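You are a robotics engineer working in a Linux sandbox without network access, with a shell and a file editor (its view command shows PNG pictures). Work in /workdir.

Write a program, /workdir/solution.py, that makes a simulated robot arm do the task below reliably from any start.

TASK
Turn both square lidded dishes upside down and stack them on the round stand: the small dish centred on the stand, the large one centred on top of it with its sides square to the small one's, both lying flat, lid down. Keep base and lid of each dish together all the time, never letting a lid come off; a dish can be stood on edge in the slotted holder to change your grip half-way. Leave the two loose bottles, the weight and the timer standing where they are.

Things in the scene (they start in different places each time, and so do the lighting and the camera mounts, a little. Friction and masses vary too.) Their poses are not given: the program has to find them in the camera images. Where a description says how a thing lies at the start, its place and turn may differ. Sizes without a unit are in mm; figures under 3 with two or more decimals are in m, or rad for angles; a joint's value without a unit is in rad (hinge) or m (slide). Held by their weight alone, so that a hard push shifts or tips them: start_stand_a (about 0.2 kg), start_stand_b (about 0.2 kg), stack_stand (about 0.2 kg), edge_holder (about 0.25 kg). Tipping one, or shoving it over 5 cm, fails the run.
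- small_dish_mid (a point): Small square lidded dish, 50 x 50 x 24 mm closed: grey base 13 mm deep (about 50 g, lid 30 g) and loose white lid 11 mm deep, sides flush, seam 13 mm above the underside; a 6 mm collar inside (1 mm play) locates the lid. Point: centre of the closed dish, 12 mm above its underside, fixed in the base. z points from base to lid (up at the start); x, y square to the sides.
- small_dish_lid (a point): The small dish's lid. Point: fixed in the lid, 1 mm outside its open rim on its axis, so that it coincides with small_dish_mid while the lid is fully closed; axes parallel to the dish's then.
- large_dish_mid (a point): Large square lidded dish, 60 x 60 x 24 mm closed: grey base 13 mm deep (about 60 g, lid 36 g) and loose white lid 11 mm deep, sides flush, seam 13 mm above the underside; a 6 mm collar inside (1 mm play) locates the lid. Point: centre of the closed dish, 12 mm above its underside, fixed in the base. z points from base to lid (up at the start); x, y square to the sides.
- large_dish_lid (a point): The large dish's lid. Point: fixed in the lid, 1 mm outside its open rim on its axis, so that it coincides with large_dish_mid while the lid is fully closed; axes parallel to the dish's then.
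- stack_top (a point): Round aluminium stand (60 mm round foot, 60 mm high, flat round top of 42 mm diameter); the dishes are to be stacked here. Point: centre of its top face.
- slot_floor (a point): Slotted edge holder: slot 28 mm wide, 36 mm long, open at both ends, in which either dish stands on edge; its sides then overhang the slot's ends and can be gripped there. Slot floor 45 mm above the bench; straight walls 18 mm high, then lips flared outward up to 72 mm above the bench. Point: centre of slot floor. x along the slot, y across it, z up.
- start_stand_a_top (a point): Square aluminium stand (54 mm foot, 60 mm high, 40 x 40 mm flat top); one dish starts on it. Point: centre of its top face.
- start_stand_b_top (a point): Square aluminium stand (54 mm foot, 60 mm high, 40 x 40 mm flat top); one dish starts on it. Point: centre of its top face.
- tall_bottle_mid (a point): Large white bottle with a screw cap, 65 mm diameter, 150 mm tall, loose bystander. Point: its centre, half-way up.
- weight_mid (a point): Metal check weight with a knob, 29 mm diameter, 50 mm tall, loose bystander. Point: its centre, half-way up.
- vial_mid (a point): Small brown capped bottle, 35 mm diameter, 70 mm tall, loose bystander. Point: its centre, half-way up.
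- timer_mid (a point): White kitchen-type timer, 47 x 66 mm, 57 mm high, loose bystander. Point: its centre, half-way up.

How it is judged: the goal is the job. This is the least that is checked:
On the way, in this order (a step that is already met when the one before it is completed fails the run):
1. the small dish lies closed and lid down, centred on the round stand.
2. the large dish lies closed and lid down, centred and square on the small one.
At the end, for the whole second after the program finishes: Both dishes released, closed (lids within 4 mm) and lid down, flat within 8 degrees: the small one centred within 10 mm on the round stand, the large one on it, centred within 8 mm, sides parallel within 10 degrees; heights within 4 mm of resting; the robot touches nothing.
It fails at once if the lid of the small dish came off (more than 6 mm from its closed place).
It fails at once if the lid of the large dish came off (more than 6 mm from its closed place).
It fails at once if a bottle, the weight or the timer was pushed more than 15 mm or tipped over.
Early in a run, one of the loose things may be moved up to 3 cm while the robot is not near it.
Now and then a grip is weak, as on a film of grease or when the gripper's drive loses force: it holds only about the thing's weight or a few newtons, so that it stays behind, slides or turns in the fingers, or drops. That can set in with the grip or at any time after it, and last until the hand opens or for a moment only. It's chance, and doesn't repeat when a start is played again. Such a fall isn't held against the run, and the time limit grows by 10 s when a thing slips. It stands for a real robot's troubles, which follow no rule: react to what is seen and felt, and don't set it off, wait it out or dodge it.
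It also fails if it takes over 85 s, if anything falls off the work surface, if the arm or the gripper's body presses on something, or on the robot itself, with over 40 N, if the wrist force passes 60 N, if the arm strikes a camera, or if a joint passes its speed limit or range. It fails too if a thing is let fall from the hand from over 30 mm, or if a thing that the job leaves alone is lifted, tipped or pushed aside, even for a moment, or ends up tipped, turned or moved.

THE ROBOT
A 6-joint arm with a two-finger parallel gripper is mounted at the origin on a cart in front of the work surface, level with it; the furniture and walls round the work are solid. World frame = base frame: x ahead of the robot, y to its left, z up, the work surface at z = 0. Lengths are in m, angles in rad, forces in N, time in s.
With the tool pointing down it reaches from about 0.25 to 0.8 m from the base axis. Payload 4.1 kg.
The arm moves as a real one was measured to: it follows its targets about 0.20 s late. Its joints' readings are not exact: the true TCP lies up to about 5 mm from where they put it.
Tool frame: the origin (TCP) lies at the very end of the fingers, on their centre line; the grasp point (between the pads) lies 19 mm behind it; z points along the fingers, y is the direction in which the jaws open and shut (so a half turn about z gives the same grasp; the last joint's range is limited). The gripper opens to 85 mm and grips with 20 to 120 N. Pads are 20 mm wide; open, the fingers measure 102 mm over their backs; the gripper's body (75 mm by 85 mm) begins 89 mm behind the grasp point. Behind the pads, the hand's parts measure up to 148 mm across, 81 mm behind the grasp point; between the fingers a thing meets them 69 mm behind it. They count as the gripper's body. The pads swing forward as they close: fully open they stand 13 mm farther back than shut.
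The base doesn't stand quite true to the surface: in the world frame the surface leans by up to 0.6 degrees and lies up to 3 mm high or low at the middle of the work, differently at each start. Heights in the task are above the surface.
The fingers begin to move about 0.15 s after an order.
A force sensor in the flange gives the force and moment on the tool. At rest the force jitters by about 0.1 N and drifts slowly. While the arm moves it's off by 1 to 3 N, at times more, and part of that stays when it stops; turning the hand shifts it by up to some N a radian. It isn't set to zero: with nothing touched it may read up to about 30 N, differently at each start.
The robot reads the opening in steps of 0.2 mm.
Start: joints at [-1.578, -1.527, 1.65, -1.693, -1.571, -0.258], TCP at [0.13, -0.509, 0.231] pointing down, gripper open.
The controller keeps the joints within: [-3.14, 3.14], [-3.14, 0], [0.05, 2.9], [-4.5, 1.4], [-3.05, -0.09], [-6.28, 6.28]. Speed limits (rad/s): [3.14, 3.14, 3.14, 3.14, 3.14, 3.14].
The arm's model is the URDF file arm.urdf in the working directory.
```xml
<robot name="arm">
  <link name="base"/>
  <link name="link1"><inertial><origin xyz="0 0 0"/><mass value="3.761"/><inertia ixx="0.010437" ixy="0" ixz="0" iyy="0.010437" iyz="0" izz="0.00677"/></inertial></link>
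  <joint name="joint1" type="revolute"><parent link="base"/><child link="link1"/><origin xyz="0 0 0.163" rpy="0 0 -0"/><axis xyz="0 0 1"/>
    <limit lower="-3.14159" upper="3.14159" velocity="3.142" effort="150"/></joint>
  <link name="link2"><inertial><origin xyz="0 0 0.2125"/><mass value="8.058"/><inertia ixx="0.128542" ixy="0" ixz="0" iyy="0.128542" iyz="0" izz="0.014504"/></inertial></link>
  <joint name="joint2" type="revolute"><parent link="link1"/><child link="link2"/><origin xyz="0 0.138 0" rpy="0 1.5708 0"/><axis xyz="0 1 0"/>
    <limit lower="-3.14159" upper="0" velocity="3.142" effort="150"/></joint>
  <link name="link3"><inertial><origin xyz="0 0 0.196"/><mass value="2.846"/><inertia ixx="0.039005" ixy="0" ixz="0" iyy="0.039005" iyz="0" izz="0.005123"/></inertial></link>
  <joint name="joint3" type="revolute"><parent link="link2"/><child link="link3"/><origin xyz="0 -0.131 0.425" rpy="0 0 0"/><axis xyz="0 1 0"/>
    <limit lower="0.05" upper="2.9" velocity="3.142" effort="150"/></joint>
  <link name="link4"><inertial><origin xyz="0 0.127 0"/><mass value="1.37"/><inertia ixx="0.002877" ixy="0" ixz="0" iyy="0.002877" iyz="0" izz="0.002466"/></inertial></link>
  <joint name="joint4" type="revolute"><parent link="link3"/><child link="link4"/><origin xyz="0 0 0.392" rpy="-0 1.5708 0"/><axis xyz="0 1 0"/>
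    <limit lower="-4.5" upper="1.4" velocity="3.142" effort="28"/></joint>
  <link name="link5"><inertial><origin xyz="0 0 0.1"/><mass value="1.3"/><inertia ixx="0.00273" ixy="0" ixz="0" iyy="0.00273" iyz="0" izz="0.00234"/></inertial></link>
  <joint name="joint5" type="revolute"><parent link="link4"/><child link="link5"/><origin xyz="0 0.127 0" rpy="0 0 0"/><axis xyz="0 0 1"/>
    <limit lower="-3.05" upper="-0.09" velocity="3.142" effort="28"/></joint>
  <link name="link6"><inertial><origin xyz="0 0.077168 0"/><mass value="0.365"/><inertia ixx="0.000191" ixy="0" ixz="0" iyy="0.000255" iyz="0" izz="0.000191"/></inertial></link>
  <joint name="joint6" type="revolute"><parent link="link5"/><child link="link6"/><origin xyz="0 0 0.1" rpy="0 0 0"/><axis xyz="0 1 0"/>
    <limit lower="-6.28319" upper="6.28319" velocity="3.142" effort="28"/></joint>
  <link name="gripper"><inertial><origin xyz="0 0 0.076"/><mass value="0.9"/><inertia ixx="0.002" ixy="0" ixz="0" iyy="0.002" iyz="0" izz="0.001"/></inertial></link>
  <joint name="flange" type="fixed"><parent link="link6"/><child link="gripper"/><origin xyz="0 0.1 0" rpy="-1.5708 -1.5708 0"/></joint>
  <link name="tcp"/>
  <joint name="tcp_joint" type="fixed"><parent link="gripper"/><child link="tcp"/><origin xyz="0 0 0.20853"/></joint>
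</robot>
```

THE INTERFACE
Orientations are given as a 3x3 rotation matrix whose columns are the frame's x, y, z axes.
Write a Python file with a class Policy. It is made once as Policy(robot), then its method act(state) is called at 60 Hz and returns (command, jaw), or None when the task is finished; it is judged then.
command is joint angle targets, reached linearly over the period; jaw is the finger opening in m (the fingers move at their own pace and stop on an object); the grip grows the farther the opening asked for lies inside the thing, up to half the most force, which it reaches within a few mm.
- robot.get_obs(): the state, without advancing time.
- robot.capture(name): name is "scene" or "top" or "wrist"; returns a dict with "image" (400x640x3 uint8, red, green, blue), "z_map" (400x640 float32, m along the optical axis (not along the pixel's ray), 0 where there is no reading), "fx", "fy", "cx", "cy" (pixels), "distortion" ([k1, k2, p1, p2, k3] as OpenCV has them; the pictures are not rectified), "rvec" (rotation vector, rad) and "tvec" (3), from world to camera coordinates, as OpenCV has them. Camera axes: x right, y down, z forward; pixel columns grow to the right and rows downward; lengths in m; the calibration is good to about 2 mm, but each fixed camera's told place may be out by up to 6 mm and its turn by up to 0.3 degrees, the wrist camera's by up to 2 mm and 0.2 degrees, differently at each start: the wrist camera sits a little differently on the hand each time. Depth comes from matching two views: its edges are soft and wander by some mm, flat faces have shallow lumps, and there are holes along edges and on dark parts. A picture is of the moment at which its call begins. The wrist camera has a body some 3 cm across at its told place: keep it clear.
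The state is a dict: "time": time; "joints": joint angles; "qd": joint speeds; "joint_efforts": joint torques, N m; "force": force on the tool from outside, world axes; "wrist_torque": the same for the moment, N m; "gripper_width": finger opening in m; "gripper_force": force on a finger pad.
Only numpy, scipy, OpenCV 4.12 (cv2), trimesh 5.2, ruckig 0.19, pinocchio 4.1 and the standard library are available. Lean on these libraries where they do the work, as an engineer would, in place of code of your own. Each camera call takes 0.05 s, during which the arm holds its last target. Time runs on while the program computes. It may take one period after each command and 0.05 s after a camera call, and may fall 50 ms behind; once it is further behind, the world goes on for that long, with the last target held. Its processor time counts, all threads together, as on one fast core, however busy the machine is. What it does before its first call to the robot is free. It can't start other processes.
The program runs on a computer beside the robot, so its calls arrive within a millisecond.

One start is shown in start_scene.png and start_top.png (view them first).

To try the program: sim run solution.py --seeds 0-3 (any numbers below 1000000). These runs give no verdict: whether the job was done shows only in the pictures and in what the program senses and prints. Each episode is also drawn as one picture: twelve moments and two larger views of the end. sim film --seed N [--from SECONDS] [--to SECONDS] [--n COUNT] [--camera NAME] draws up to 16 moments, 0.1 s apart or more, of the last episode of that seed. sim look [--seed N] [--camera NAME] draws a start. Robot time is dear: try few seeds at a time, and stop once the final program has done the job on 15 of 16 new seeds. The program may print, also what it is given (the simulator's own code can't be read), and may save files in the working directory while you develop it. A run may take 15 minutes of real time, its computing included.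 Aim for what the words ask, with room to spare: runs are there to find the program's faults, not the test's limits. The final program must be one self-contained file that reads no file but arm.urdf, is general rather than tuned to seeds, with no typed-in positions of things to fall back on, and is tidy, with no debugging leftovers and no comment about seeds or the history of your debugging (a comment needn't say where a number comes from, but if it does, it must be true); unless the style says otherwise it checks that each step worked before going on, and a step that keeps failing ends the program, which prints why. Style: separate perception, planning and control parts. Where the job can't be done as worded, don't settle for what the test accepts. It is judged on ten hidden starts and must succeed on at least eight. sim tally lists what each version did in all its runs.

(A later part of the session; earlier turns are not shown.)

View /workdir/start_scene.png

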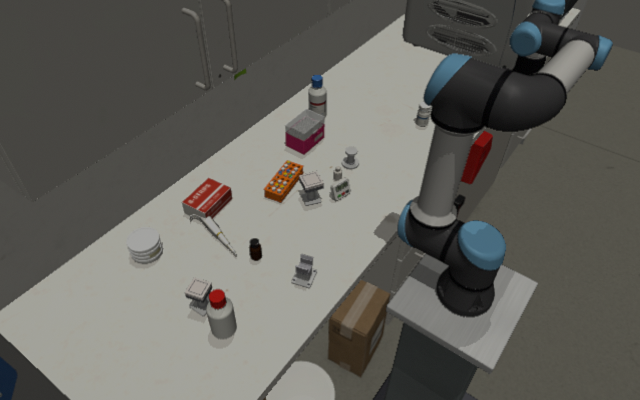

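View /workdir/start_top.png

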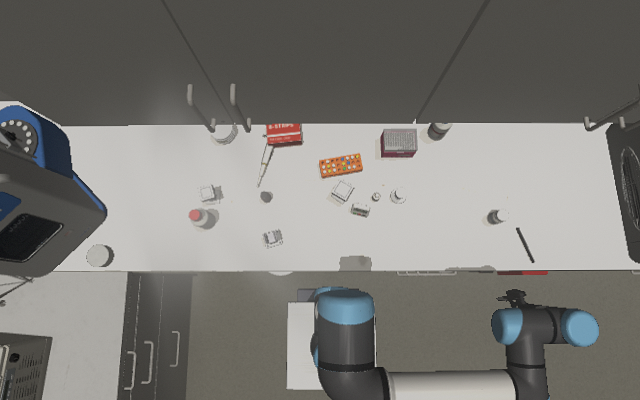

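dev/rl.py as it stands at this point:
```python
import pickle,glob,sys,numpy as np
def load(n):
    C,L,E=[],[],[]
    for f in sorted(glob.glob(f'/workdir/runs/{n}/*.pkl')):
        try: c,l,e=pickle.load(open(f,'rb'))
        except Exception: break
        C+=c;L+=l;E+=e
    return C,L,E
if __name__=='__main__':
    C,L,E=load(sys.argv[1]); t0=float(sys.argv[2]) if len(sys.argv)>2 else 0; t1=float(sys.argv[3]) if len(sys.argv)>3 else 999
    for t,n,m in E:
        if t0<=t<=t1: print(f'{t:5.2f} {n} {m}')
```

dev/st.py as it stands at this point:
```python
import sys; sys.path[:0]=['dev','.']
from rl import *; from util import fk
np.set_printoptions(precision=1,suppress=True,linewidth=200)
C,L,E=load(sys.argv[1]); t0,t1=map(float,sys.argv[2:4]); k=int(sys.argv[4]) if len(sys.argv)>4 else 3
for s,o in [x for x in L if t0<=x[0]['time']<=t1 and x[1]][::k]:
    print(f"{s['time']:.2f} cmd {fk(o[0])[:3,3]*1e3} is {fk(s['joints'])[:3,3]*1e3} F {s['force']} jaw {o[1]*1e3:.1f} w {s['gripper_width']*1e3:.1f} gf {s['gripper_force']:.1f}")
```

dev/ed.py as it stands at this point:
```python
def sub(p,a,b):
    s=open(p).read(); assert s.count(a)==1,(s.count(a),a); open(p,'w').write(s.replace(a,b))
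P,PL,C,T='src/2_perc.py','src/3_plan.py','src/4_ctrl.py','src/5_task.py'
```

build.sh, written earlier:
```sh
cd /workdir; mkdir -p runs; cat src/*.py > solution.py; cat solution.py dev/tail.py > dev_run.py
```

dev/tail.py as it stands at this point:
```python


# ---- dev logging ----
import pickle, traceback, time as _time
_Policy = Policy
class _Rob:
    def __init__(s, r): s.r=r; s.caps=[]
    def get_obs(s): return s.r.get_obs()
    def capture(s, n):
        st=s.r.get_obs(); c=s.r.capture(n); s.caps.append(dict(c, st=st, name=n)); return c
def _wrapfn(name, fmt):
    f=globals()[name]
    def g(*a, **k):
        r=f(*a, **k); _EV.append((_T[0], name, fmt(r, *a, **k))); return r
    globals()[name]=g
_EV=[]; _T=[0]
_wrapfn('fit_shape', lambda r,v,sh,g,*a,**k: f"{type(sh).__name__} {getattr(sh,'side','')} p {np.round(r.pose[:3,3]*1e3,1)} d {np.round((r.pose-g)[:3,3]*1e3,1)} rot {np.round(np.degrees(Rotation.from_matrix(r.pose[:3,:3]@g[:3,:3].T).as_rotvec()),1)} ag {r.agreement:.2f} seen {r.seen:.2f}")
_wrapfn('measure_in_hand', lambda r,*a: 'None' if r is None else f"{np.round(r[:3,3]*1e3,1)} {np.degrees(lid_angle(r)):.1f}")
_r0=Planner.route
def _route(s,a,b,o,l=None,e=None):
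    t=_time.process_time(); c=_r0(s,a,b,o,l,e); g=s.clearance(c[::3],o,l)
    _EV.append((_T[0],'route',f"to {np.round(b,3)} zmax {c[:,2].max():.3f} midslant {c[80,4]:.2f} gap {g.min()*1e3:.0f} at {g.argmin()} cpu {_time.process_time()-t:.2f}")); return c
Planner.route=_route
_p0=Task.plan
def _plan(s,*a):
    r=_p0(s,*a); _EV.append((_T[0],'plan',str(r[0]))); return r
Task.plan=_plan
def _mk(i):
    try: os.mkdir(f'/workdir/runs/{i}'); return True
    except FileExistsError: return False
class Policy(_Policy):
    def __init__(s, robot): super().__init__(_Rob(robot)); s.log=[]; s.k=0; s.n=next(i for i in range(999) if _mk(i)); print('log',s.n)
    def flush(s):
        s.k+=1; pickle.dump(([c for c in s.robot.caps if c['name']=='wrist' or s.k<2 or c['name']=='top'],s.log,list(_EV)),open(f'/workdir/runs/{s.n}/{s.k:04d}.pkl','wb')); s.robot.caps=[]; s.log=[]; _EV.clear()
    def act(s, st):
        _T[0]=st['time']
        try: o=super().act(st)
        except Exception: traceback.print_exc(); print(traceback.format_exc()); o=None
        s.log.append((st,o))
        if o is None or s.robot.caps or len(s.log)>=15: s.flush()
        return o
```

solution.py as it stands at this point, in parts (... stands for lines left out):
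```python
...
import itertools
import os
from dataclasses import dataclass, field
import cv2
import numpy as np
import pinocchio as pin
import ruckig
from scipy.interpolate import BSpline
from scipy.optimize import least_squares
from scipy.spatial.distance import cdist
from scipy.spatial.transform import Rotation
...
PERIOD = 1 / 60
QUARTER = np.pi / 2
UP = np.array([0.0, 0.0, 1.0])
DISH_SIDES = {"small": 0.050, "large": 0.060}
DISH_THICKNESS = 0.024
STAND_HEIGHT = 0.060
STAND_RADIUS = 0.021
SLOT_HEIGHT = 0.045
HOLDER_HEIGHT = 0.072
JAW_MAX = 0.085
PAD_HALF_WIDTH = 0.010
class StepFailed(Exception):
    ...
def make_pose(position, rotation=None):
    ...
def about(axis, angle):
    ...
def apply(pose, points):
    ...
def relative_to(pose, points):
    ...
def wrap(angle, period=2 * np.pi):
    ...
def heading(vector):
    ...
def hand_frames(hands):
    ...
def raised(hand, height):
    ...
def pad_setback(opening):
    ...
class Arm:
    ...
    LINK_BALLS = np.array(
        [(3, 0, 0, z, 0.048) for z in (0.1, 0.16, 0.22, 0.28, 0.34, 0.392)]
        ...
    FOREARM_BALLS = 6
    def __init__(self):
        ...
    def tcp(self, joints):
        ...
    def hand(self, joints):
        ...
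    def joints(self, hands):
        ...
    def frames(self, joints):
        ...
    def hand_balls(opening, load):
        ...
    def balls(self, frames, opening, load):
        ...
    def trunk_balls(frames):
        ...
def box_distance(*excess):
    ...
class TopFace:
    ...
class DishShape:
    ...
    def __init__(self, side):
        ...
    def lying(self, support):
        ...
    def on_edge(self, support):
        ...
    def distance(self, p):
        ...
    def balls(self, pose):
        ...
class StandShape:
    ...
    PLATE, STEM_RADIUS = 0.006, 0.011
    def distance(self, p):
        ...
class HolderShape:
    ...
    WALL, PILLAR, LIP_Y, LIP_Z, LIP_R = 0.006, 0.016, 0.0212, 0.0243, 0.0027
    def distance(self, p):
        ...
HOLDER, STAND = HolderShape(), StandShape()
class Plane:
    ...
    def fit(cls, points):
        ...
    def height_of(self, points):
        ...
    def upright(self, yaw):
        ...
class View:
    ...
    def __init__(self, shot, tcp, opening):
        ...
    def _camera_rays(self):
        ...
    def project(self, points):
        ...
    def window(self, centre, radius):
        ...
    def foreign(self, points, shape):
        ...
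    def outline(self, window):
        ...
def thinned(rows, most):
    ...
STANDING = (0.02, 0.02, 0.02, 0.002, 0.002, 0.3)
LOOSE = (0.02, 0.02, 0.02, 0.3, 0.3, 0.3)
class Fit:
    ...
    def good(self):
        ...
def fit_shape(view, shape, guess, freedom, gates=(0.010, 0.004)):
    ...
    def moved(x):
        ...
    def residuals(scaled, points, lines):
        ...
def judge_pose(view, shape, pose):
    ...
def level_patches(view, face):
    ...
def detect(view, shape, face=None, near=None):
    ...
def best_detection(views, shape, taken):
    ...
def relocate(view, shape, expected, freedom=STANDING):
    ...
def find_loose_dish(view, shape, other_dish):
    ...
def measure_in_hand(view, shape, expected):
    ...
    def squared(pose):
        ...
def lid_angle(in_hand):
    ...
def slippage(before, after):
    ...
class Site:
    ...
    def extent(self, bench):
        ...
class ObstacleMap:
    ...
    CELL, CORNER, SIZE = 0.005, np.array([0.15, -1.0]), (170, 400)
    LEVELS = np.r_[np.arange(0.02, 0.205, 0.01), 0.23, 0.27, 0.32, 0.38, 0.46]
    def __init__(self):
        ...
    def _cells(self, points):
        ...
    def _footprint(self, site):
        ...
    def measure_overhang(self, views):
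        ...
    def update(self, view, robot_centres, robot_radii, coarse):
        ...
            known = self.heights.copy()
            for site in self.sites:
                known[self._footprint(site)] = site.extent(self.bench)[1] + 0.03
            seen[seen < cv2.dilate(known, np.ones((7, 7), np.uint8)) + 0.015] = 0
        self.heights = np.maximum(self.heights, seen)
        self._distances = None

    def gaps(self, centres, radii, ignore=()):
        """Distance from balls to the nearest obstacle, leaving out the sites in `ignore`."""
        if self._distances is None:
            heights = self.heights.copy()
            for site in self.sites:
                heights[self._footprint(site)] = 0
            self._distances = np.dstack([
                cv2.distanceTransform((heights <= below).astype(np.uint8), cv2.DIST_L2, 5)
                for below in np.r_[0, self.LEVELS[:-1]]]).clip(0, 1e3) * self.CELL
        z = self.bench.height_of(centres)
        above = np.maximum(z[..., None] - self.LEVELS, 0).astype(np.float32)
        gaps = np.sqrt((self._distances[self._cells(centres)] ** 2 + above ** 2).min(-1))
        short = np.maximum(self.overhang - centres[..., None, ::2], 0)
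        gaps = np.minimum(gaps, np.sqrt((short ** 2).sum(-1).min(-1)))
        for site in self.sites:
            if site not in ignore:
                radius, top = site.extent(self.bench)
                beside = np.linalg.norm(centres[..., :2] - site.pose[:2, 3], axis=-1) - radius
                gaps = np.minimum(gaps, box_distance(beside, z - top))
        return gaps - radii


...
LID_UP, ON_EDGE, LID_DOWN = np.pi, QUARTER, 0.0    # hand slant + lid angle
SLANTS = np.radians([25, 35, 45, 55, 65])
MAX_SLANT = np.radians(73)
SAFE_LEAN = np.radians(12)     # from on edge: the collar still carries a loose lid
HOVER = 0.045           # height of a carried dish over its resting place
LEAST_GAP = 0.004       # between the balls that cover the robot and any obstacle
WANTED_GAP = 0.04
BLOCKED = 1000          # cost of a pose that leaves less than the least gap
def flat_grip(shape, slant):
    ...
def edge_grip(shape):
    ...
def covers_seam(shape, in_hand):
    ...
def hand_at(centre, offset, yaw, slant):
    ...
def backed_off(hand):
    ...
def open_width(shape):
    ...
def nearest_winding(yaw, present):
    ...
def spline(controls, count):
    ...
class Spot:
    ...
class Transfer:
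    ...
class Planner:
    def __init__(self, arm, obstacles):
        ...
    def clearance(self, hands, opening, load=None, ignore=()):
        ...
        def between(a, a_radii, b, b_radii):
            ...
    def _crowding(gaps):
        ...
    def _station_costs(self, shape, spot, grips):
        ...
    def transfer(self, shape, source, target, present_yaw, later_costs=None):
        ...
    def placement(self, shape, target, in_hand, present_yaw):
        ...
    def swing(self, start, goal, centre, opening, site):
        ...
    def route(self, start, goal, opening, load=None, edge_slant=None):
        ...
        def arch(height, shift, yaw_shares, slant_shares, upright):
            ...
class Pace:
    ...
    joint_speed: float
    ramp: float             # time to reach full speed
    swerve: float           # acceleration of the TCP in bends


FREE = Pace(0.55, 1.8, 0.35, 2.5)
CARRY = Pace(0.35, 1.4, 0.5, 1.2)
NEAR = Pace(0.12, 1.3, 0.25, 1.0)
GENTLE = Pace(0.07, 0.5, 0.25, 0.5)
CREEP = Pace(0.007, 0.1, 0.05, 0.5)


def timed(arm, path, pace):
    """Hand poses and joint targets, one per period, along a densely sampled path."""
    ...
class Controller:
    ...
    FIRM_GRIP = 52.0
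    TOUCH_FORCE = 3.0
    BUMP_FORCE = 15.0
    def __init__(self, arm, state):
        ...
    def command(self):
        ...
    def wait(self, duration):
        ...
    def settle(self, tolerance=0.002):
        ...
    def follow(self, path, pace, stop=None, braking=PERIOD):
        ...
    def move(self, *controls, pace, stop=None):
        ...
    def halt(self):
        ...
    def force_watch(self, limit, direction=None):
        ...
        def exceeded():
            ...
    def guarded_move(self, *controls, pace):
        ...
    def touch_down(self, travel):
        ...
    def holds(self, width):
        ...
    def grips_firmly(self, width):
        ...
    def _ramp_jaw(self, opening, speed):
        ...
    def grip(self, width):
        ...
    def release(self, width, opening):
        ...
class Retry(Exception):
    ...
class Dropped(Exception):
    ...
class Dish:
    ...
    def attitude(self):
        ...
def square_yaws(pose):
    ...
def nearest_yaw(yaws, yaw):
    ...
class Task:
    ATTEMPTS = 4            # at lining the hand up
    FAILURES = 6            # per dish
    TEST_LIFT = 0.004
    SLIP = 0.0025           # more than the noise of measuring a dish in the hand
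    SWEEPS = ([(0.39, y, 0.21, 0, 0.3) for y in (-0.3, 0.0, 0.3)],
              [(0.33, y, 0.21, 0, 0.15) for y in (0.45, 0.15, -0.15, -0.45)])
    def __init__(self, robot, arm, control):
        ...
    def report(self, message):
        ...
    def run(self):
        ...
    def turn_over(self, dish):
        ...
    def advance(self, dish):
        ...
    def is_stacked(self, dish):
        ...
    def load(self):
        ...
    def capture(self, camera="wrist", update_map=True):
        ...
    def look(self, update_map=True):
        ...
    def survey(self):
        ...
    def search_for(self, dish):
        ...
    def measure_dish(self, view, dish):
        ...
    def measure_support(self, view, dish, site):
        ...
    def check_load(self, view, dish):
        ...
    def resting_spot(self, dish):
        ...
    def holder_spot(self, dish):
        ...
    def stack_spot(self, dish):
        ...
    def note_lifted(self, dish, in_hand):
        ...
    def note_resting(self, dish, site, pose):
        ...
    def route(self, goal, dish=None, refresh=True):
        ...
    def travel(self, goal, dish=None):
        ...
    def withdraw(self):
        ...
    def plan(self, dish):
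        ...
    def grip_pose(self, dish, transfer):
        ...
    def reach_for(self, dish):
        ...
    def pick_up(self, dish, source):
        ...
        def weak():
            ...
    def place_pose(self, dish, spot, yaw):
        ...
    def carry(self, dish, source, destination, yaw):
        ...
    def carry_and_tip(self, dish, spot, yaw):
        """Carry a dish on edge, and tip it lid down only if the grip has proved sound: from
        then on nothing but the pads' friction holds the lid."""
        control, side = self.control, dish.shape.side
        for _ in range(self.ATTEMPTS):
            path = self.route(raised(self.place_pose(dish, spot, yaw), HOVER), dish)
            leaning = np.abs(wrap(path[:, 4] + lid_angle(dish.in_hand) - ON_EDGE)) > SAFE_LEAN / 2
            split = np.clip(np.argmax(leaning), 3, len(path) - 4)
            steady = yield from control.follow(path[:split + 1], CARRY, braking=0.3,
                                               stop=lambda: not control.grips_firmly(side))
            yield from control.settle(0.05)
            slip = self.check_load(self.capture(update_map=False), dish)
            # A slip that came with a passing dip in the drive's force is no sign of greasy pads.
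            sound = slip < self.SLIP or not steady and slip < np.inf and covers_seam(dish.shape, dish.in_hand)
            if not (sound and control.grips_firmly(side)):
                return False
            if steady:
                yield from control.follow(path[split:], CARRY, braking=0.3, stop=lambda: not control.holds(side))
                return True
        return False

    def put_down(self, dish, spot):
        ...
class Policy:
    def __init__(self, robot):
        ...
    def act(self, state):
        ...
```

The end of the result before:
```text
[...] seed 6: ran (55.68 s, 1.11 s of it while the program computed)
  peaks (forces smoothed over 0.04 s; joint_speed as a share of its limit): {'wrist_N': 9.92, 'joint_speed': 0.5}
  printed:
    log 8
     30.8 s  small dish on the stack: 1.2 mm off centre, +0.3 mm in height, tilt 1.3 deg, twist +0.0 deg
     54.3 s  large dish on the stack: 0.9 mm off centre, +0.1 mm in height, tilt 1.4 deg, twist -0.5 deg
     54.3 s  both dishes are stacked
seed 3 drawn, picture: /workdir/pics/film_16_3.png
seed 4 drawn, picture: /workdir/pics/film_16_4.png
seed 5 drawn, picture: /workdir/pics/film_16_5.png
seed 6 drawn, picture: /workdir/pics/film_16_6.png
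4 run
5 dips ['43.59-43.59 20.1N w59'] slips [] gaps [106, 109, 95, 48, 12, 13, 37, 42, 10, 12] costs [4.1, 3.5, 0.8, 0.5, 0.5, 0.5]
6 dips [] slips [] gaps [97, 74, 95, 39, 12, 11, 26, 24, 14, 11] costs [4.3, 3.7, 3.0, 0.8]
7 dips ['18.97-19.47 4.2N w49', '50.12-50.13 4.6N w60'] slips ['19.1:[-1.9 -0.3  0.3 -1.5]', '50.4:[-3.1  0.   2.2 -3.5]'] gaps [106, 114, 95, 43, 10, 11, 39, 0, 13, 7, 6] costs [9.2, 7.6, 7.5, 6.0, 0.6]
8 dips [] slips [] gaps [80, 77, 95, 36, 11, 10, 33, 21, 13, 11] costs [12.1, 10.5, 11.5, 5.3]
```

```bash
cd /workdir; python3 dev/rl.py 5 41 48; python3 dev/st.py 5 42.9 47.3 5; python3 dev/rl.py 7 18 60 | grep -v fit_shape; python3 dev/st.py 7 18.7 20.5 4; python3 dev/st.py 7 50.05 50.3 1
```

```text
42.62 fit_shape DishShape 0.06 p [485.8 155.9  74.2] d [1.  1.9 2.9] rot [0.5 0.3 0.2] ag 1.00 seen 0.97
44.14 plan Transfer(cost=np.float64(0.5260324110859145), pick_yaw=np.float64(1.7354914279003855), slant=np.float64(0.7853981633974483), offset=array([ 0.        ,  0.        , -0.02218077]), place_yaw=np.float64(2.6122121130435763))
44.17 fit_shape DishShape 0.06 p [485.7 156.1  74.3] d [-0.1  0.2  0. ] rot [ 0.6  0.  -0.1] ag 1.00 seen 0.98
45.58 plan Transfer(cost=np.float64(0.5274200464312582), pick_yaw=np.float64(1.7331787023248117), slant=np.float64(0.7853981633974483), offset=array([ 0.        ,  0.        , -0.02218077]), place_yaw=np.float64(2.6122121130435754))
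45.61 fit_shape DishShape 0.06 p [485.5 155.8  74.3] d [-0.2 -0.3 -0. ] rot [-0.1  0.2 -0.1] ag 1.00 seen 0.97
46.48 fit_shape DishShape 0.06 p [485.6 156.4  74.2] d [ 0.   0.7 -0.1] rot [-0.4  0.1  0.1] ag 1.00 seen 0.98
46.48 measure_in_hand [  0.1   0.9 -21.4] 45.2
47.04 fit_shape DishShape 0.06 p [485.2 156.5  77.4] d [-0.   0.1 -0. ] rot [ 0.3 -0.1  0.1] ag 1.00 seen 0.99
47.04 measure_in_hand [  0.2   0.9 -21.3] 45.4
47.94 route to [ 0.467 -0.027  0.121  2.612 -0.793] zmax 0.164 midslant 0.75 gap 12 at 0 cpu 0.12
42.91 cmd [482.1 171.2  58.6] is [481.4 170.   56.6] F [  3.4 -16.4  -4.6] jaw 77.4 w 82.1 gf 0.0
42.99 cmd [482.1 171.2  58.6] is [481.8 170.6  57.6] F [  3.6 -16.3  -4.8] jaw 66.0 w 82.1 gf 0.0
43.08 cmd [482.1 171.2  58.6] is [482.  170.9  58.1] F [  3.3 -16.3  -4.9] jaw 62.9 w 78.6 gf 0.0
43.16 cmd [482.1 171.2  58.6] is [482.1 171.1  58.3] F [  3.  -16.5  -5.1] jaw 59.8 w 67.4 gf 0.0
43.24 cmd [482.1 171.2  58.6] is [482.1 171.2  58.5] F [  3.2 -16.6  -4.9] jaw 55.5 w 63.2 gf 0.0
43.33 cmd [482.1 171.2  58.6] is [482.1 171.2  58.5] F [  3.4 -16.9  -4.8] jaw 49.2 w 60.0 gf 0.1
43.41 cmd [482.1 171.2  58.6] is [482.4 171.2  59. ] F [  1.8 -17.7   3. ] jaw 48.0 w 57.8 gf 62.9
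43.49 cmd [482.1 171.2  58.6] is [482.4 171.3  58.9] F [  2.6 -17.5   2.6] jaw 48.0 w 57.8 gf 62.9
43.58 cmd [482.1 171.2  58.6] is [482.4 171.2  58.8] F [  3.6 -16.1  -4.5] jaw 48.0 w 58.1 gf 55.0
43.71 cmd [482.1 171.2  58.6] is [482.2 171.2  58.6] F [  3.3 -16.6  -4.6] jaw 56.6 w 59.8 gf 3.9
43.79 cmd [482.1 171.2  58.6] is [482.2 171.2  58.6] F [  3.4 -16.6  -4.5] jaw 59.8 w 59.8 gf 3.6
43.88 cmd [482.1 171.2  58.6] is [482.4 171.3  59. ] F [  2.6 -16.8   2.4] jaw 63.0 w 57.8 gf 63.0
43.96 cmd [482.1 171.2  58.6] is [482.2 171.2  58.7] F [  3.1 -16.6  -5.4] jaw 82.0 w 59.5 gf 13.1
44.04 cmd [482.1 171.2  58.6] is [482.1 171.2  58.6] F [  3.3 -16.5  -4.7] jaw 82.0 w 62.7 gf 0.0
44.12 cmd [482.1 171.2  58.6] is [482.1 171.2  58.6] F [  3.1 -16.9  -4.5] jaw 82.0 w 74.0 gf 0.0
44.26 cmd [482.1 171.3  58.6] is [482.1 171.2  58.5] F [  3.4 -16.8  -4.6] jaw 82.0 w 82.1 gf 0.0
44.34 cmd [482.1 171.4  58.6] is [482.2 171.2  58.6] F [  3.3 -16.9  -4.5] jaw 77.4 w 82.1 gf 0.0
44.42 cmd [482.1 171.4  58.6] is [482.1 171.2  58.6] F [  3.2 -17.   -4.7] jaw 66.0 w 82.1 gf 0.0
44.51 cmd [482.1 171.4  58.6] is [482.1 171.3  58.6] F [  3.3 -16.7  -4.7] jaw 62.9 w 78.6 gf 0.0
44.59 cmd [482.1 171.4  58.6] is [482.1 171.3  58.6] F [  3.3 -16.6  -4.7] jaw 59.8 w 67.4 gf 0.0
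44.67 cmd [482.1 171.4  58.6] is [482.1 171.4  58.6] F [  3.3 -16.7  -4.6] jaw 55.5 w 63.2 gf 0.0
44.76 cmd [482.1 171.4  58.6] is [482.1 171.4  58.6] F [  4.  -16.5  -4.3] jaw 49.2 w 60.0 gf 0.0
44.84 cmd [482.1 171.4  58.6] is [482.4 171.4  59. ] F [  2.1 -17.8   3.9] jaw 48.0 w 57.8 gf 62.7
44.92 cmd [482.1 171.4  58.6] is [482.4 171.4  59. ] F [  2.5 -17.5   3.5] jaw 48.0 w 57.8 gf 62.7
45.01 cmd [482.1 171.4  58.6] is [482.4 171.4  58.9] F [  3.5 -17.3   0.4] jaw 48.0 w 57.8 gf 64.3
45.14 cmd [482.1 171.4  58.6] is [482.1 171.4  58.6] F [  3.3 -16.7  -4.1] jaw 56.6 w 59.5 gf 12.8
45.23 cmd [482.1 171.4  58.6] is [482.1 171.4  58.6] F [  3.3 -16.5  -4.1] jaw 59.8 w 59.5 gf 12.1
45.31 cmd [482.1 171.4  58.6] is [482.3 171.4  58.9] F [  3.  -16.6   1.4] jaw 63.0 w 57.8 gf 63.8
45.39 cmd [482.1 171.4  58.6] is [482.1 171.4  58.7] F [  3.3 -16.2  -5.2] jaw 82.0 w 59.5 gf 13.3
45.48 cmd [482.1 171.4  58.6] is [482.1 171.4  58.6] F [  3.5 -16.5  -4.5] jaw 82.0 w 62.7 gf 0.0
45.56 cmd [482.1 171.4  58.6] is [482.1 171.4  58.6] F [  3.5 -16.4  -4.3] jaw 82.0 w 74.0 gf 0.0
45.69 cmd [482.  171.2  58.6] is [482.1 171.4  58.6] F [  3.4 -16.5  -4.6] jaw 82.0 w 82.1 gf 0.0
45.77 cmd [482.  171.1  58.6] is [482.1 171.4  58.6] F [  3.5 -16.5  -4.3] jaw 77.4 w 82.1 gf 0.0
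45.86 cmd [482.  171.1  58.6] is [482.1 171.2  58.6] F [  3.5 -16.3  -4.3] jaw 66.0 w 82.1 gf 0.0
45.94 cmd [482.  171.1  58.6] is [482.  171.2  58.6] F [  3.4 -16.2  -4.5] jaw 62.9 w 78.6 gf 0.0
46.02 cmd [482.  171.1  58.6] is [482.  171.1  58.6] F [  3.4 -16.3  -4.3] jaw 59.8 w 67.4 gf 0.0
46.11 cmd [482.  171.1  58.6] is [482.  171.1  58.6] F [  3.3 -16.3  -4.4] jaw 55.5 w 63.2 gf 0.0
46.19 cmd [482.  171.1  58.6] is [482.  171.1  58.6] F [  3.4 -16.6  -4.1] jaw 49.2 w 60.0 gf 0.2
46.27 cmd [482.  171.1  58.6] is [482.3 171.2  59. ] F [  1.8 -17.5   4. ] jaw 48.0 w 57.8 gf 62.8
46.36 cmd [482.  171.1  58.6] is [482.3 171.2  59. ] F [  2.6 -17.3   3.5] jaw 48.0 w 57.8 gf 62.8
46.44 cmd [482.  171.1  58.6] is [482.3 171.2  59. ] F [  2.6 -17.6   3.7] jaw 48.0 w 57.8 gf 62.8
46.58 cmd [482.  171.1  58.9] is [482.3 171.1  59. ] F [  2.5 -17.4   3.6] jaw 48.0 w 57.8 gf 62.8
46.66 cmd [482.  171.1  60.8] is [482.2 171.2  59. ] F [  3.2 -16.8   1.1] jaw 48.0 w 57.8 gf 62.8
46.74 cmd [482.  171.1  62.4] is [482.  171.1  59.3] F [  3.3 -16.2  -5.7] jaw 48.0 w 57.8 gf 63.9
46.83 cmd [482.  171.1  62.6] is [481.9 171.1  60.4] F [  3.8 -16.4  -5.6] jaw 48.0 w 57.8 gf 63.9
46.91 cmd [482.  171.1  62.6] is [481.9 171.1  61.5] F [  3.8 -16.6  -5.8] jaw 48.0 w 57.8 gf 63.9
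46.99 cmd [482.  171.1  62.6] is [481.9 171.1  62. ] F [  3.5 -16.6  -5.5] jaw 48.0 w 57.8 gf 63.9
47.12 cmd [482.  171.1  62.7] is [481.9 171.1  62.4] F [  3.4 -16.4  -5.7] jaw 48.0 w 57.8 gf 63.9
47.21 cmd [482.  171.1  64.6] is [481.9 171.1  62.5] F [  3.4 -16.3  -5.8] jaw 48.0 w 57.8 gf 63.9
47.29 cmd [482.  171.1  68.9] is [481.9 171.1  63. ] F [  3.4 -16.2  -6.2] jaw 48.0 w 57.8 gf 63.9
18.63 measure_in_hand [  0.3   0.8 -19.3] 33.7
19.15 measure_in_hand [ -1.6   0.5 -19. ] 32.2
19.82 measure_in_hand [ -1.1   0.5 -18.8] 31.7
20.35 plan Transfer(cost=np.float64(7.546538477327453), pick_yaw=np.float64(-0.752783504503248), slant=np.float64(0.9599310885968813), offset=array([ 0.        ,  0.        , -0.02010749]), place_yaw=np.float64(-0.17453292519943187))
22.02 measure_in_hand [  0.2   0.6 -19.5] 34.3
22.57 measure_in_hand [  0.    0.7 -19.5] 33.8
23.47 route to [ 0.537 -0.374  0.1   -0.175 -0.59 ] zmax 0.220 midslant 0.92 gap 11 at 0 cpu 0.14
25.88 measure_in_hand [ -0.1   1.2 -19.5] 33.3
28.43 measure_in_hand [  0.    0.5 -19.4] 33.2
28.43 route to [ 0.553 -0.386  0.1   -0.175 -0.58 ] zmax 0.100 midslant -0.59 gap 39 at 0 cpu 0.08
29.58 measure_in_hand [  0.    0.6 -19.5] 33.6
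30.80 measure_in_hand [  0.1   0.7 -19.4] 33.6
33.23 plan Transfer(cost=np.float64(6.038568225563695), pick_yaw=np.float64(-0.4240515127497111), slant=np.float64(0.6108652381980153), offset=array([-0.00741891, -0.        , -0.01497083]), place_yaw=np.float64(-0.7443604130240895))
33.23 route to [ 0.415 -0.196  0.128 -0.424  0.611] zmax 0.150 midslant 0.01 gap 0 at 0 cpu 0.06
37.72 measure_in_hand [ -7.1   0.8 -14.4] 144.1
38.32 measure_in_hand [ -7.2   0.7 -14.4] 144.3
39.23 route to [ 0.478  0.237  0.106 -0.744 -0.948] zmax 0.166 midslant -0.91 gap 13 at 53 cpu 0.13
42.78 measure_in_hand [ -6.8   0.8 -14.3] 144.4
43.97 measure_in_hand [ -7.    0.7 -14.5] 144.3
45.25 plan Transfer(cost=np.float64(0.5937046406717184), pick_yaw=np.float64(-0.7405699999031152), slant=np.float64(0.7853981633974483), offset=array([ 0.        ,  0.        , -0.02218077]), place_yaw=np.float64(-1.7281231044744358))
48.42 measure_in_hand [ -0.    0.4 -21.3] 44.2
48.98 measure_in_hand [  0.    0.3 -21.2] 44.2
49.88 route to [ 0.569 -0.374  0.126 -1.728 -0.771] zmax 0.193 midslant 0.75 gap 7 at 42 cpu 0.13
50.40 measure_in_hand [ -3.1   0.3 -19. ] 40.7
50.40 route to [ 0.568 -0.379  0.125 -1.728 -0.71 ] zmax 0.196 midslant 0.75 gap 6 at 42 cpu 0.39
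52.44 measure_in_hand [ -3.1   0.1 -19. ] 40.3
55.06 measure_in_hand [ -3.    0.3 -19. ] 40.3
56.26 measure_in_hand [ -3.    0.3 -18.9] 40.3
18.70 cmd [495.8 217.4  57.3] is [495.9 217.4  57.6] F [-11.5  -0.4   0.5] jaw 38.0 w 47.5 gf 62.6
18.77 cmd [495.8 217.4  58.1] is [495.9 217.4  57.6] F [-11.3  -0.4   0.6] jaw 38.0 w 47.5 gf 62.6
18.83 cmd [495.8 217.4  59.9] is [495.9 217.4  57.7] F [-10.1  -0.6  -1.3] jaw 38.0 w 47.5 gf 62.5
18.90 cmd [495.8 217.4  61.1] is [495.8 217.4  57.9] F [-10.9  -1.3  -3.6] jaw 38.0 w 47.5 gf 62.0
18.97 cmd [495.8 217.4  60.8] is [495.7 217.4  58.7] F [-10.8  -0.7  -3.6] jaw 38.0 w 49.2 gf 18.2
19.03 cmd [495.7 217.4  58.7] is [495.8 217.4  59.7] F [-10.7  -0.9  -3. ] jaw 38.0 w 49.7 gf 4.3
19.10 cmd [495.7 217.4  58.7] is [495.8 217.4  59.8] F [-10.5  -0.8  -2.7] jaw 38.0 w 49.7 gf 4.3
19.22 cmd [495.7 217.4  58.7] is [495.8 217.4  59.2] F [-10.6  -0.6  -2.8] jaw 38.0 w 49.7 gf 4.4
19.28 cmd [495.8 217.4  58.9] is [495.7 217.4  59. ] F [-10.6  -0.6  -3. ] jaw 38.0 w 49.7 gf 4.4
19.35 cmd [495.9 217.3  59.3] is [495.7 217.5  59. ] F [-10.6  -0.4  -2.7] jaw 38.0 w 49.7 gf 4.4
19.42 cmd [496.1 217.3  59.7] is [495.8 217.4  59. ] F [-11.   -0.7  -3.3] jaw 38.0 w 49.7 gf 4.3
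19.48 cmd [496.2 217.2  60. ] is [495.9 217.3  59.2] F [-13.2   0.6   3.8] jaw 38.0 w 48.0 gf 42.4
19.55 cmd [496.2 217.2  60. ] is [496.1 217.3  59.7] F [-11.5  -0.1  -0.9] jaw 38.0 w 47.3 gf 67.4
19.62 cmd [496.2 217.2  60. ] is [496.2 217.3  59.9] F [-11.6   0.2  -0.1] jaw 38.0 w 47.3 gf 67.5
19.68 cmd [496.2 217.2  60. ] is [496.2 217.3  60.1] F [-11.8  -0.3   0.3] jaw 38.0 w 47.3 gf 67.5
19.75 cmd [496.2 217.2  60. ] is [496.3 217.3  60.1] F [-11.9  -0.   -0.1] jaw 38.0 w 47.3 gf 67.4
19.82 cmd [496.2 217.2  60. ] is [496.3 217.3  60.2] F [-12.    0.   -0.3] jaw 44.6 w 47.3 gf 67.4
19.93 cmd [496.2 217.2  60. ] is [496.3 217.3  60.3] F [-11.8   0.   -0.5] jaw 47.2 w 47.3 gf 67.4
20.00 cmd [496.2 217.2  60. ] is [496.3 217.3  60.3] F [-11.9   0.1  -0.6] jaw 49.8 w 47.3 gf 67.4
20.07 cmd [496.2 217.2  60. ] is [496.3 217.3  60.3] F [-11.8   0.   -0.6] jaw 52.4 w 47.3 gf 67.4
20.13 cmd [496.2 217.2  60. ] is [496.3 217.3  60.2] F [-10.7  -0.5  -3. ] jaw 72.0 w 48.5 gf 40.7
20.20 cmd [496.2 217.2  60. ] is [496.2 217.3  60. ] F [-10.8  -0.4  -3. ] jaw 72.0 w 50.7 gf 0.0
20.27 cmd [496.2 217.2  60. ] is [496.2 217.2  60. ] F [-10.7  -0.4  -3.2] jaw 72.0 w 54.4 gf 0.0
20.33 cmd [496.2 217.2  60. ] is [496.2 217.2  60. ] F [-11.1  -0.3  -3. ] jaw 72.0 w 63.9 gf 0.0
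20.40 cmd [496.2 217.3  59.8] is [496.2 217.3  60. ] F [-10.9  -0.3  -3.1] jaw 72.0 w 71.8 gf 0.0
20.47 cmd [496.3 217.3  58.8] is [496.2 217.2  60. ] F [-11.1  -0.2  -3. ] jaw 72.0 w 72.0 gf 0.0
50.12 cmd [496.1 218.7 103. ] is [496.1 218.7 102.3] F [-10.5  -1.3  -4.2] jaw 48.0 w 59.8 gf 4.7
50.13 cmd [496.1 218.7 103.1] is [496.1 218.7 102.4] F [-10.6  -1.3  -4.3] jaw 48.0 w 59.8 gf 4.6
50.15 cmd [496.1 218.7 103.2] is [496.1 218.7 102.5] F [-10.2  -1.6  -5.5] jaw 48.0 w 57.3 gf 72.5
50.17 cmd [496.  218.7 103.4] is [496.1 218.7 102.5] F [-10.4  -1.2  -4.8] jaw 48.0 w 57.3 gf 71.5
50.18 cmd [496.  218.7 103.6] is [496.1 218.7 102.6] F [-10.3  -1.3  -4.4] jaw 48.0 w 57.3 gf 71.5
50.20 cmd [495.9 218.7 103.8] is [496.1 218.7 102.6] F [-10.5  -1.2  -4.3] jaw 48.0 w 57.3 gf 71.5
50.22 cmd [495.8 218.7 104.1] is [496.1 218.7 102.7] F [-10.4  -1.3  -4.5] jaw 48.0 w 57.3 gf 71.5
50.23 cmd [495.7 218.7 104.4] is [496.1 218.7 102.7] F [-10.5  -1.2  -4.8] jaw 48.0 w 57.3 gf 71.5
50.25 cmd [495.6 218.7 104.8] is [496.1 218.7 102.8] F [-10.5  -1.3  -4.7] jaw 48.0 w 57.3 gf 71.5
50.27 cmd [495.5 218.7 105.1] is [496.  218.7 102.9] F [-10.5  -1.1  -4.7] jaw 48.0 w 57.3 gf 71.5
50.28 cmd [495.4 218.7 105.4] is [496.  218.7 103. ] F [-10.8  -0.8  -4.7] jaw 48.0 w 57.3 gf 71.5
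50.30 cmd [495.3 218.7 105.7] is [496.  218.7 103.1] F [-10.5  -1.   -4.6] jaw 48.0 w 57.3 gf 71.5
```

```bash
cd /workdir; python3 - <<'E'
import sys; sys.path.insert(0,'dev')
from ed import *
sub(P,'''    def gaps(self, centres, radii, ignore=()):
        """Distance from balls to the nearest obstacle, leaving out the sites in `ignore`."""''','''    def gaps(self, centres, radii, ignore=()):
        """Distance from balls to the nearest obstacle, leaving out the sites in `ignore`.
        A gap to a site counts double: sites are well measured and amply covered.\"""".''')
s=open(P).read().replace('covered."""".','covered."""'); open(P,'w').write(s)
sub(P,"np.sqrt((short ** 2).sum(-1).min(-1)))\n","np.sqrt((short ** 2).sum(-1).min(-1))) - radii\n")
sub(P,"box_distance(beside, z - top))\n        return gaps - radii","2 * (box_distance(beside, z - top) - radii))\n        return gaps")
sub(PL,"NEAR = Pace(","TIP = Pace(0.35, 1.6, 0.38, 1.5)\nNEAR = Pace(")
sub(T,"control.follow(path[split:], CARRY,","control.follow(path[split:], TIP,")
sub('dev/tail.py',"Task.plan=_plan","""Task.plan=_plan
def _why(pl,hands,opening,load,ignore):
    q=pl.arm.joints(hands); c,r=pl.arm.balls(pl.arm.frames(q),opening,load); g=pl.obstacles.gaps(c,r,ignore); i,j=np.unravel_index(g.argmin(),g.shape)
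    return f"all {pl.clearance(hands,opening,load,ignore).min()*1e3:.0f} obst {g.min()*1e3:.0f} pose {i} ball {j} at {np.round(c[i,j],3)} q3 {q[:,2].min():.2f}"
def _plan2(s,d):
    t,dest=_plan(s,d); a=s.resting_spot(d); b=dest(d)
    for sp,yaw,sl in ((a,t.pick_yaw,t.slant),(b,t.place_yaw,t.slant+b.attitude-a.attitude)):
        h=hand_at(sp.centre,t.offset,yaw,sl); _EV.append((_T[0],'why',_why(s.planner,np.array([h,raised(h,HOVER),backed_off(h)]),open_width(d.shape),None,[sp.site])))
    return t,dest
Task.plan=_plan2""")
E
cat > dev/inj.py <<'E'

_P2=Policy
_tk=[None]; _i0=Task.__init__
def _init(s,*a): _i0(s,*a); _tk[0]=s
Task.__init__=_init
class Policy(_P2):
    todo=None; weak=False; until=0
    def act(s,st):
        if s.todo is None: s.todo=list(TODO); s.t0=None
        T=_tk[0]; d=next((d for d in T.dishes if d.in_hand is not None),None) if T else None
        if d is None: s.t0=None; s.weak=False
        elif s.t0 is None: s.t0=st['time']
        if d is not None and s.todo:
            name,att,dt,kind=s.todo[0]
            if d.name==name and d.attitude==att and st['time']-s.t0>dt:
                s.todo.pop(0); print('INJECT',round(st['time'],2),kind); s.t0=1e9
                if kind=='weak': s.weak=True
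                else: s.until=st['time']+kind
        if s.weak: st=dict(st,gripper_force=27.)
        o=super().act(st)
        if o and st['time']<s.until: o=(o[0],.07)
        return o
E
sh dev/build.sh
(cat dev_run.py dev/inj.py; echo "TODO=[('small',LID_UP,.95,'weak'),('small',ON_EDGE,2.6,'weak'),('large',LID_UP,.75,.35)]") > dev_a.py
(cat dev_run.py dev/inj.py; echo "TODO=[('small',ON_EDGE,.9,.35),('small',ON_EDGE,5.0,.3)]") > dev_b.py
sim run dev_a.py --seeds 6; sim run dev_b.py --seeds 4;  python3 dev/rl.py 9 | grep -E "why|plan|route"; python3 dev/rl.py 10 | grep -E "why|plan|route"
```

```text
seed 6: ran (74.64 s, 1.39 s of it while the program computed)
  peaks (forces smoothed over 0.04 s; joint_speed as a share of its limit): {'wrist_N': 11.08, 'joint_speed': 0.59}
  printed:
    log 9
    INJECT 10.01 weak
     12.3 s  small dish: the grip did not hold
    INJECT 26.98 weak
     31.7 s  small dish: put back for a new grip
     43.1 s  small dish on the stack: 0.9 mm off centre, +0.4 mm in height, tilt 1.3 deg, twist +0.0 deg
    INJECT 48.48 0.35
     49.0 s  large dish: slipped 11 mm in the fingers
     50.1 s  large dish: the grip did not hold
     73.3 s  large dish on the stack: 1.0 mm off centre, +0.1 mm in height, tilt 1.0 deg, twist -0.9 deg
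     73.3 s  both dishes are stacked
seed 6 drawn, picture: /workdir/pics/film_17_6.png
1 run
seed 4: ran (43.97 s, 1.18 s of it while the program computed)
  peaks (forces smoothed over 0.04 s; joint_speed as a share of its limit): {'wrist_N': 10.58, 'joint_speed': 0.55}
  printed:
    log 10
     19.1 s  small dish: the grip is weak or askew
    INJECT 21.08 0.35
     21.6 s  small dish: it has left the hand
    INJECT 33.42 0.3
     34.3 s  small dish: it has left the hand
     42.6 s  giving up: cannot find the small dish closed and level after its fall
seed 4 drawn, picture: /workdir/pics/film_18_4.png
1 run
 0.00 route to [ 0.39 -0.3   0.21  0.    0.3 ] zmax 0.231 midslant 0.15 gap 80 at 53 cpu 0.06
 1.61 route to [0.39 0.   0.21 0.   0.3 ] zmax 0.210 midslant 0.30 gap 77 at 22 cpu 0.05
 2.94 route to [0.39 0.3  0.21 0.   0.3 ] zmax 0.210 midslant 0.30 gap 95 at 53 cpu 0.06
 4.33 plan Transfer(cost=np.float64(11.79317266266529), pick_yaw=np.float64(-0.19705092234087118), slant=np.float64(0.7853981633974483), offset=array([-0.00681802, -0.        , -0.01336053]), place_yaw=np.float64(1.2467813792579898))
 4.33 why all 21 obst 21 pose 0 ball 25 at [ 0.563 -0.424  0.079] q3 2.07
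 4.33 why all 18 obst 18 pose 0 ball 25 at [0.542 0.037 0.069] q3 1.54
 4.33 route to [ 0.544 -0.38   0.124 -0.197  0.785] zmax 0.210 midslant 0.54 gap 37 at 34 cpu 0.06
12.29 plan Transfer(cost=np.float64(17.37605107003077), pick_yaw=np.float64(-0.19431451573742908), slant=np.float64(0.7853981633974483), offset=array([-0.00681802, -0.        , -0.01336053]), place_yaw=np.float64(1.2467813792579898))
12.29 why all 22 obst 22 pose 0 ball 25 at [ 0.561 -0.425  0.079] q3 2.07
12.29 why all 18 obst 18 pose 0 ball 25 at [0.542 0.037 0.069] q3 1.54
15.18 route to [ 0.5    0.039  0.103  1.247 -0.774] zmax 0.133 midslant -0.74 gap 21 at 7 cpu 0.14
21.31 plan Transfer(cost=np.float64(10.354693841004437), pick_yaw=np.float64(1.24600304082968), slant=np.float64(0.9599310885968813), offset=array([ 0.        ,  0.        , -0.02010749]), place_yaw=np.float64(-0.17453292519943364))
21.31 why all 16 obst 16 pose 0 ball 25 at [0.543 0.032 0.07 ] q3 2.10
21.31 why all 14 obst 14 pose 0 ball 26 at [ 0.54  -0.234  0.085] q3 0.96
25.77 route to [ 0.529 -0.191  0.103 -0.175 -0.599] zmax 0.163 midslant 0.92 gap 23 at 0 cpu 0.14
27.36 route to [0.509 0.055 0.106 1.249 0.973] zmax 0.163 midslant 0.94 gap 24 at 53 cpu 0.07
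31.72 plan Transfer(cost=np.float64(10.31698931096859), pick_yaw=np.float64(1.2494406748337017), slant=np.float64(0.9599310885968813), offset=array([ 0.        ,  0.        , -0.02010749]), place_yaw=np.float64(-0.17453292519943275))
31.72 why all 17 obst 17 pose 0 ball 25 at [0.544 0.03  0.07 ] q3 2.09
31.72 why all 14 obst 14 pose 0 ball 26 at [ 0.54  -0.234  0.085] q3 0.96
34.50 route to [ 0.529 -0.191  0.103 -0.175 -0.604] zmax 0.163 midslant 0.92 gap 23 at 0 cpu 0.14
38.38 route to [ 0.555 -0.196  0.102 -0.175 -0.602] zmax 0.103 midslant -0.60 gap 36 at 12 cpu 0.07
43.09 plan Transfer(cost=np.float64(11.076328302349612), pick_yaw=np.float64(-0.3380356013133685), slant=np.float64(0.7853981633974483), offset=array([-0.00681802, -0.        , -0.01543382]), place_yaw=np.float64(1.2556806722160392))
43.09 why all 29 obst 29 pose 0 ball 25 at [0.377 0.3   0.086] q3 2.20
43.09 why all 17 obst 17 pose 0 ball 25 at [0.549 0.035 0.076] q3 1.54
43.09 route to [ 0.369  0.351  0.129 -0.338  0.785] zmax 0.129 midslant 0.10 gap 27 at 8 cpu 0.06
50.06 plan Transfer(cost=np.float64(9.647180431536972), pick_yaw=np.float64(1.2307720653557976), slant=np.float64(0.7853981633974483), offset=array([-0.00681802, -0.        , -0.01543382]), place_yaw=np.float64(1.2556806722160396))
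50.06 why all 46 obst 46 pose 0 ball 25 at [0.433 0.327 0.082] q3 2.47
50.06 why all 17 obst 17 pose 0 ball 25 at [0.549 0.035 0.076] q3 1.54
50.89 route to [0.381 0.319 0.124 1.231 0.785] zmax 0.134 midslant 0.79 gap 42 at 0 cpu 0.06
56.52 route to [ 0.501  0.037  0.107  1.256 -0.787] zmax 0.137 midslant -0.75 gap 23 at 53 cpu 0.13
62.07 plan Transfer(cost=np.float64(5.405116067807764), pick_yaw=np.float64(1.236506259928917), slant=np.float64(0.7853981633974483), offset=array([ 0.        ,  0.        , -0.02218077]), place_yaw=np.float64(1.3885682882059034))
62.07 why all 13 obst 13 pose 0 ball 25 at [0.548 0.029 0.075] q3 2.10
62.07 why all 39 obst 39 pose 0 ball 17 at [ 0.522 -0.191  0.096] q3 1.72
66.50 route to [ 0.563 -0.212  0.128  1.389 -0.78 ] zmax 0.137 midslant 0.75 gap 23 at 0 cpu 0.14
 0.00 route to [ 0.39 -0.3   0.21  0.    0.3 ] zmax 0.231 midslant 0.15 gap 106 at 0 cpu 0.06
 1.62 route to [0.39 0.   0.21 0.   0.3 ] zmax 0.210 midslant 0.30 gap 114 at 17 cpu 0.05
 2.96 route to [0.39 0.3  0.21 0.   0.3 ] zmax 0.210 midslant 0.30 gap 95 at 53 cpu 0.06
 4.34 plan Transfer(cost=np.float64(9.249190199831016), pick_yaw=np.float64(1.0966160803501488), slant=np.float64(0.9599310885968813), offset=array([-0.00631382, -0.        , -0.01440581]), place_yaw=np.float64(-0.7158477685288984))
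 4.34 why all 87 obst 87 pose 0 ball 17 at [0.443 0.418 0.079] q3 2.34
 4.34 why all 36 obst 36 pose 0 ball 32 at [0.542 0.178 0.142] q3 1.49
 4.34 route to [0.464 0.371 0.119 1.097 0.96 ] zmax 0.210 midslant 0.63 gap 86 at 52 cpu 0.06
 9.84 route to [ 0.481  0.232  0.098 -0.716 -0.606] zmax 0.128 midslant -0.57 gap 19 at 53 cpu 0.13
15.48 plan Transfer(cost=np.float64(7.543797952262062), pick_yaw=np.float64(-0.746971554406409), slant=np.float64(0.9599310885968813), offset=array([ 0.        ,  0.        , -0.02010749]), place_yaw=np.float64(-0.17453292519943275))
15.48 why all 26 obst 54 pose 0 ball 17 at [0.512 0.258 0.068] q3 2.12
15.48 why all 13 obst 13 pose 0 ball 26 at [ 0.548 -0.418  0.082] q3 0.46
19.08 plan Transfer(cost=np.float64(7.509123250305832), pick_yaw=np.float64(-0.7409565959782265), slant=np.float64(0.9599310885968813), offset=array([ 0.        ,  0.        , -0.02010749]), place_yaw=np.float64(-0.17453292519943364))
19.08 why all 26 obst 54 pose 0 ball 17 at [0.513 0.256 0.067] q3 2.13
19.08 why all 13 obst 13 pose 0 ball 26 at [ 0.548 -0.418  0.082] q3 0.46
22.97 route to [0.386 0.218 0.19  0.    0.55 ] zmax 0.190 midslant 0.33 gap 27 at 0 cpu 0.06
24.64 plan Transfer(cost=np.float64(7.559792644429448), pick_yaw=np.float64(-0.6983411658151853), slant=np.float64(0.9599310885968813), offset=array([ 0.        ,  0.        , -0.02010749]), place_yaw=np.float64(-0.17453292519943153))
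24.64 why all 26 obst 53 pose 0 ball 17 at [0.512 0.258 0.065] q3 2.16
24.64 why all 13 obst 13 pose 0 ball 26 at [ 0.548 -0.418  0.082] q3 0.46
24.64 route to [ 0.463  0.249  0.105 -0.698  0.96 ] zmax 0.190 midslant 0.33 gap 26 at 53 cpu 0.06
29.79 route to [ 0.537 -0.375  0.1   -0.175 -0.581] zmax 0.220 midslant 0.92 gap 17 at 50 cpu 0.13
35.27 route to [ 0.42  -0.372  0.19   0.     0.55 ] zmax 0.190 midslant 0.14 gap 18 at 5 cpu 0.06
36.88 route to [ 0.42  -0.222  0.19   0.     0.55 ] zmax 0.190 midslant 0.55 gap 82 at 50 cpu 0.05
38.17 route to [ 0.42  -0.522  0.19   0.     0.55 ] zmax 0.190 midslant 0.55 gap 82 at 3 cpu 0.06
39.80 route to [ 0.31  -0.372  0.19   0.     0.55 ] zmax 0.190 midslant 0.55 gap 114 at 4 cpu 0.06
41.20 route to [ 0.5   -0.372  0.19   0.     0.55 ] zmax 0.190 midslant 0.55 gap 54 at 49 cpu 0.06
```

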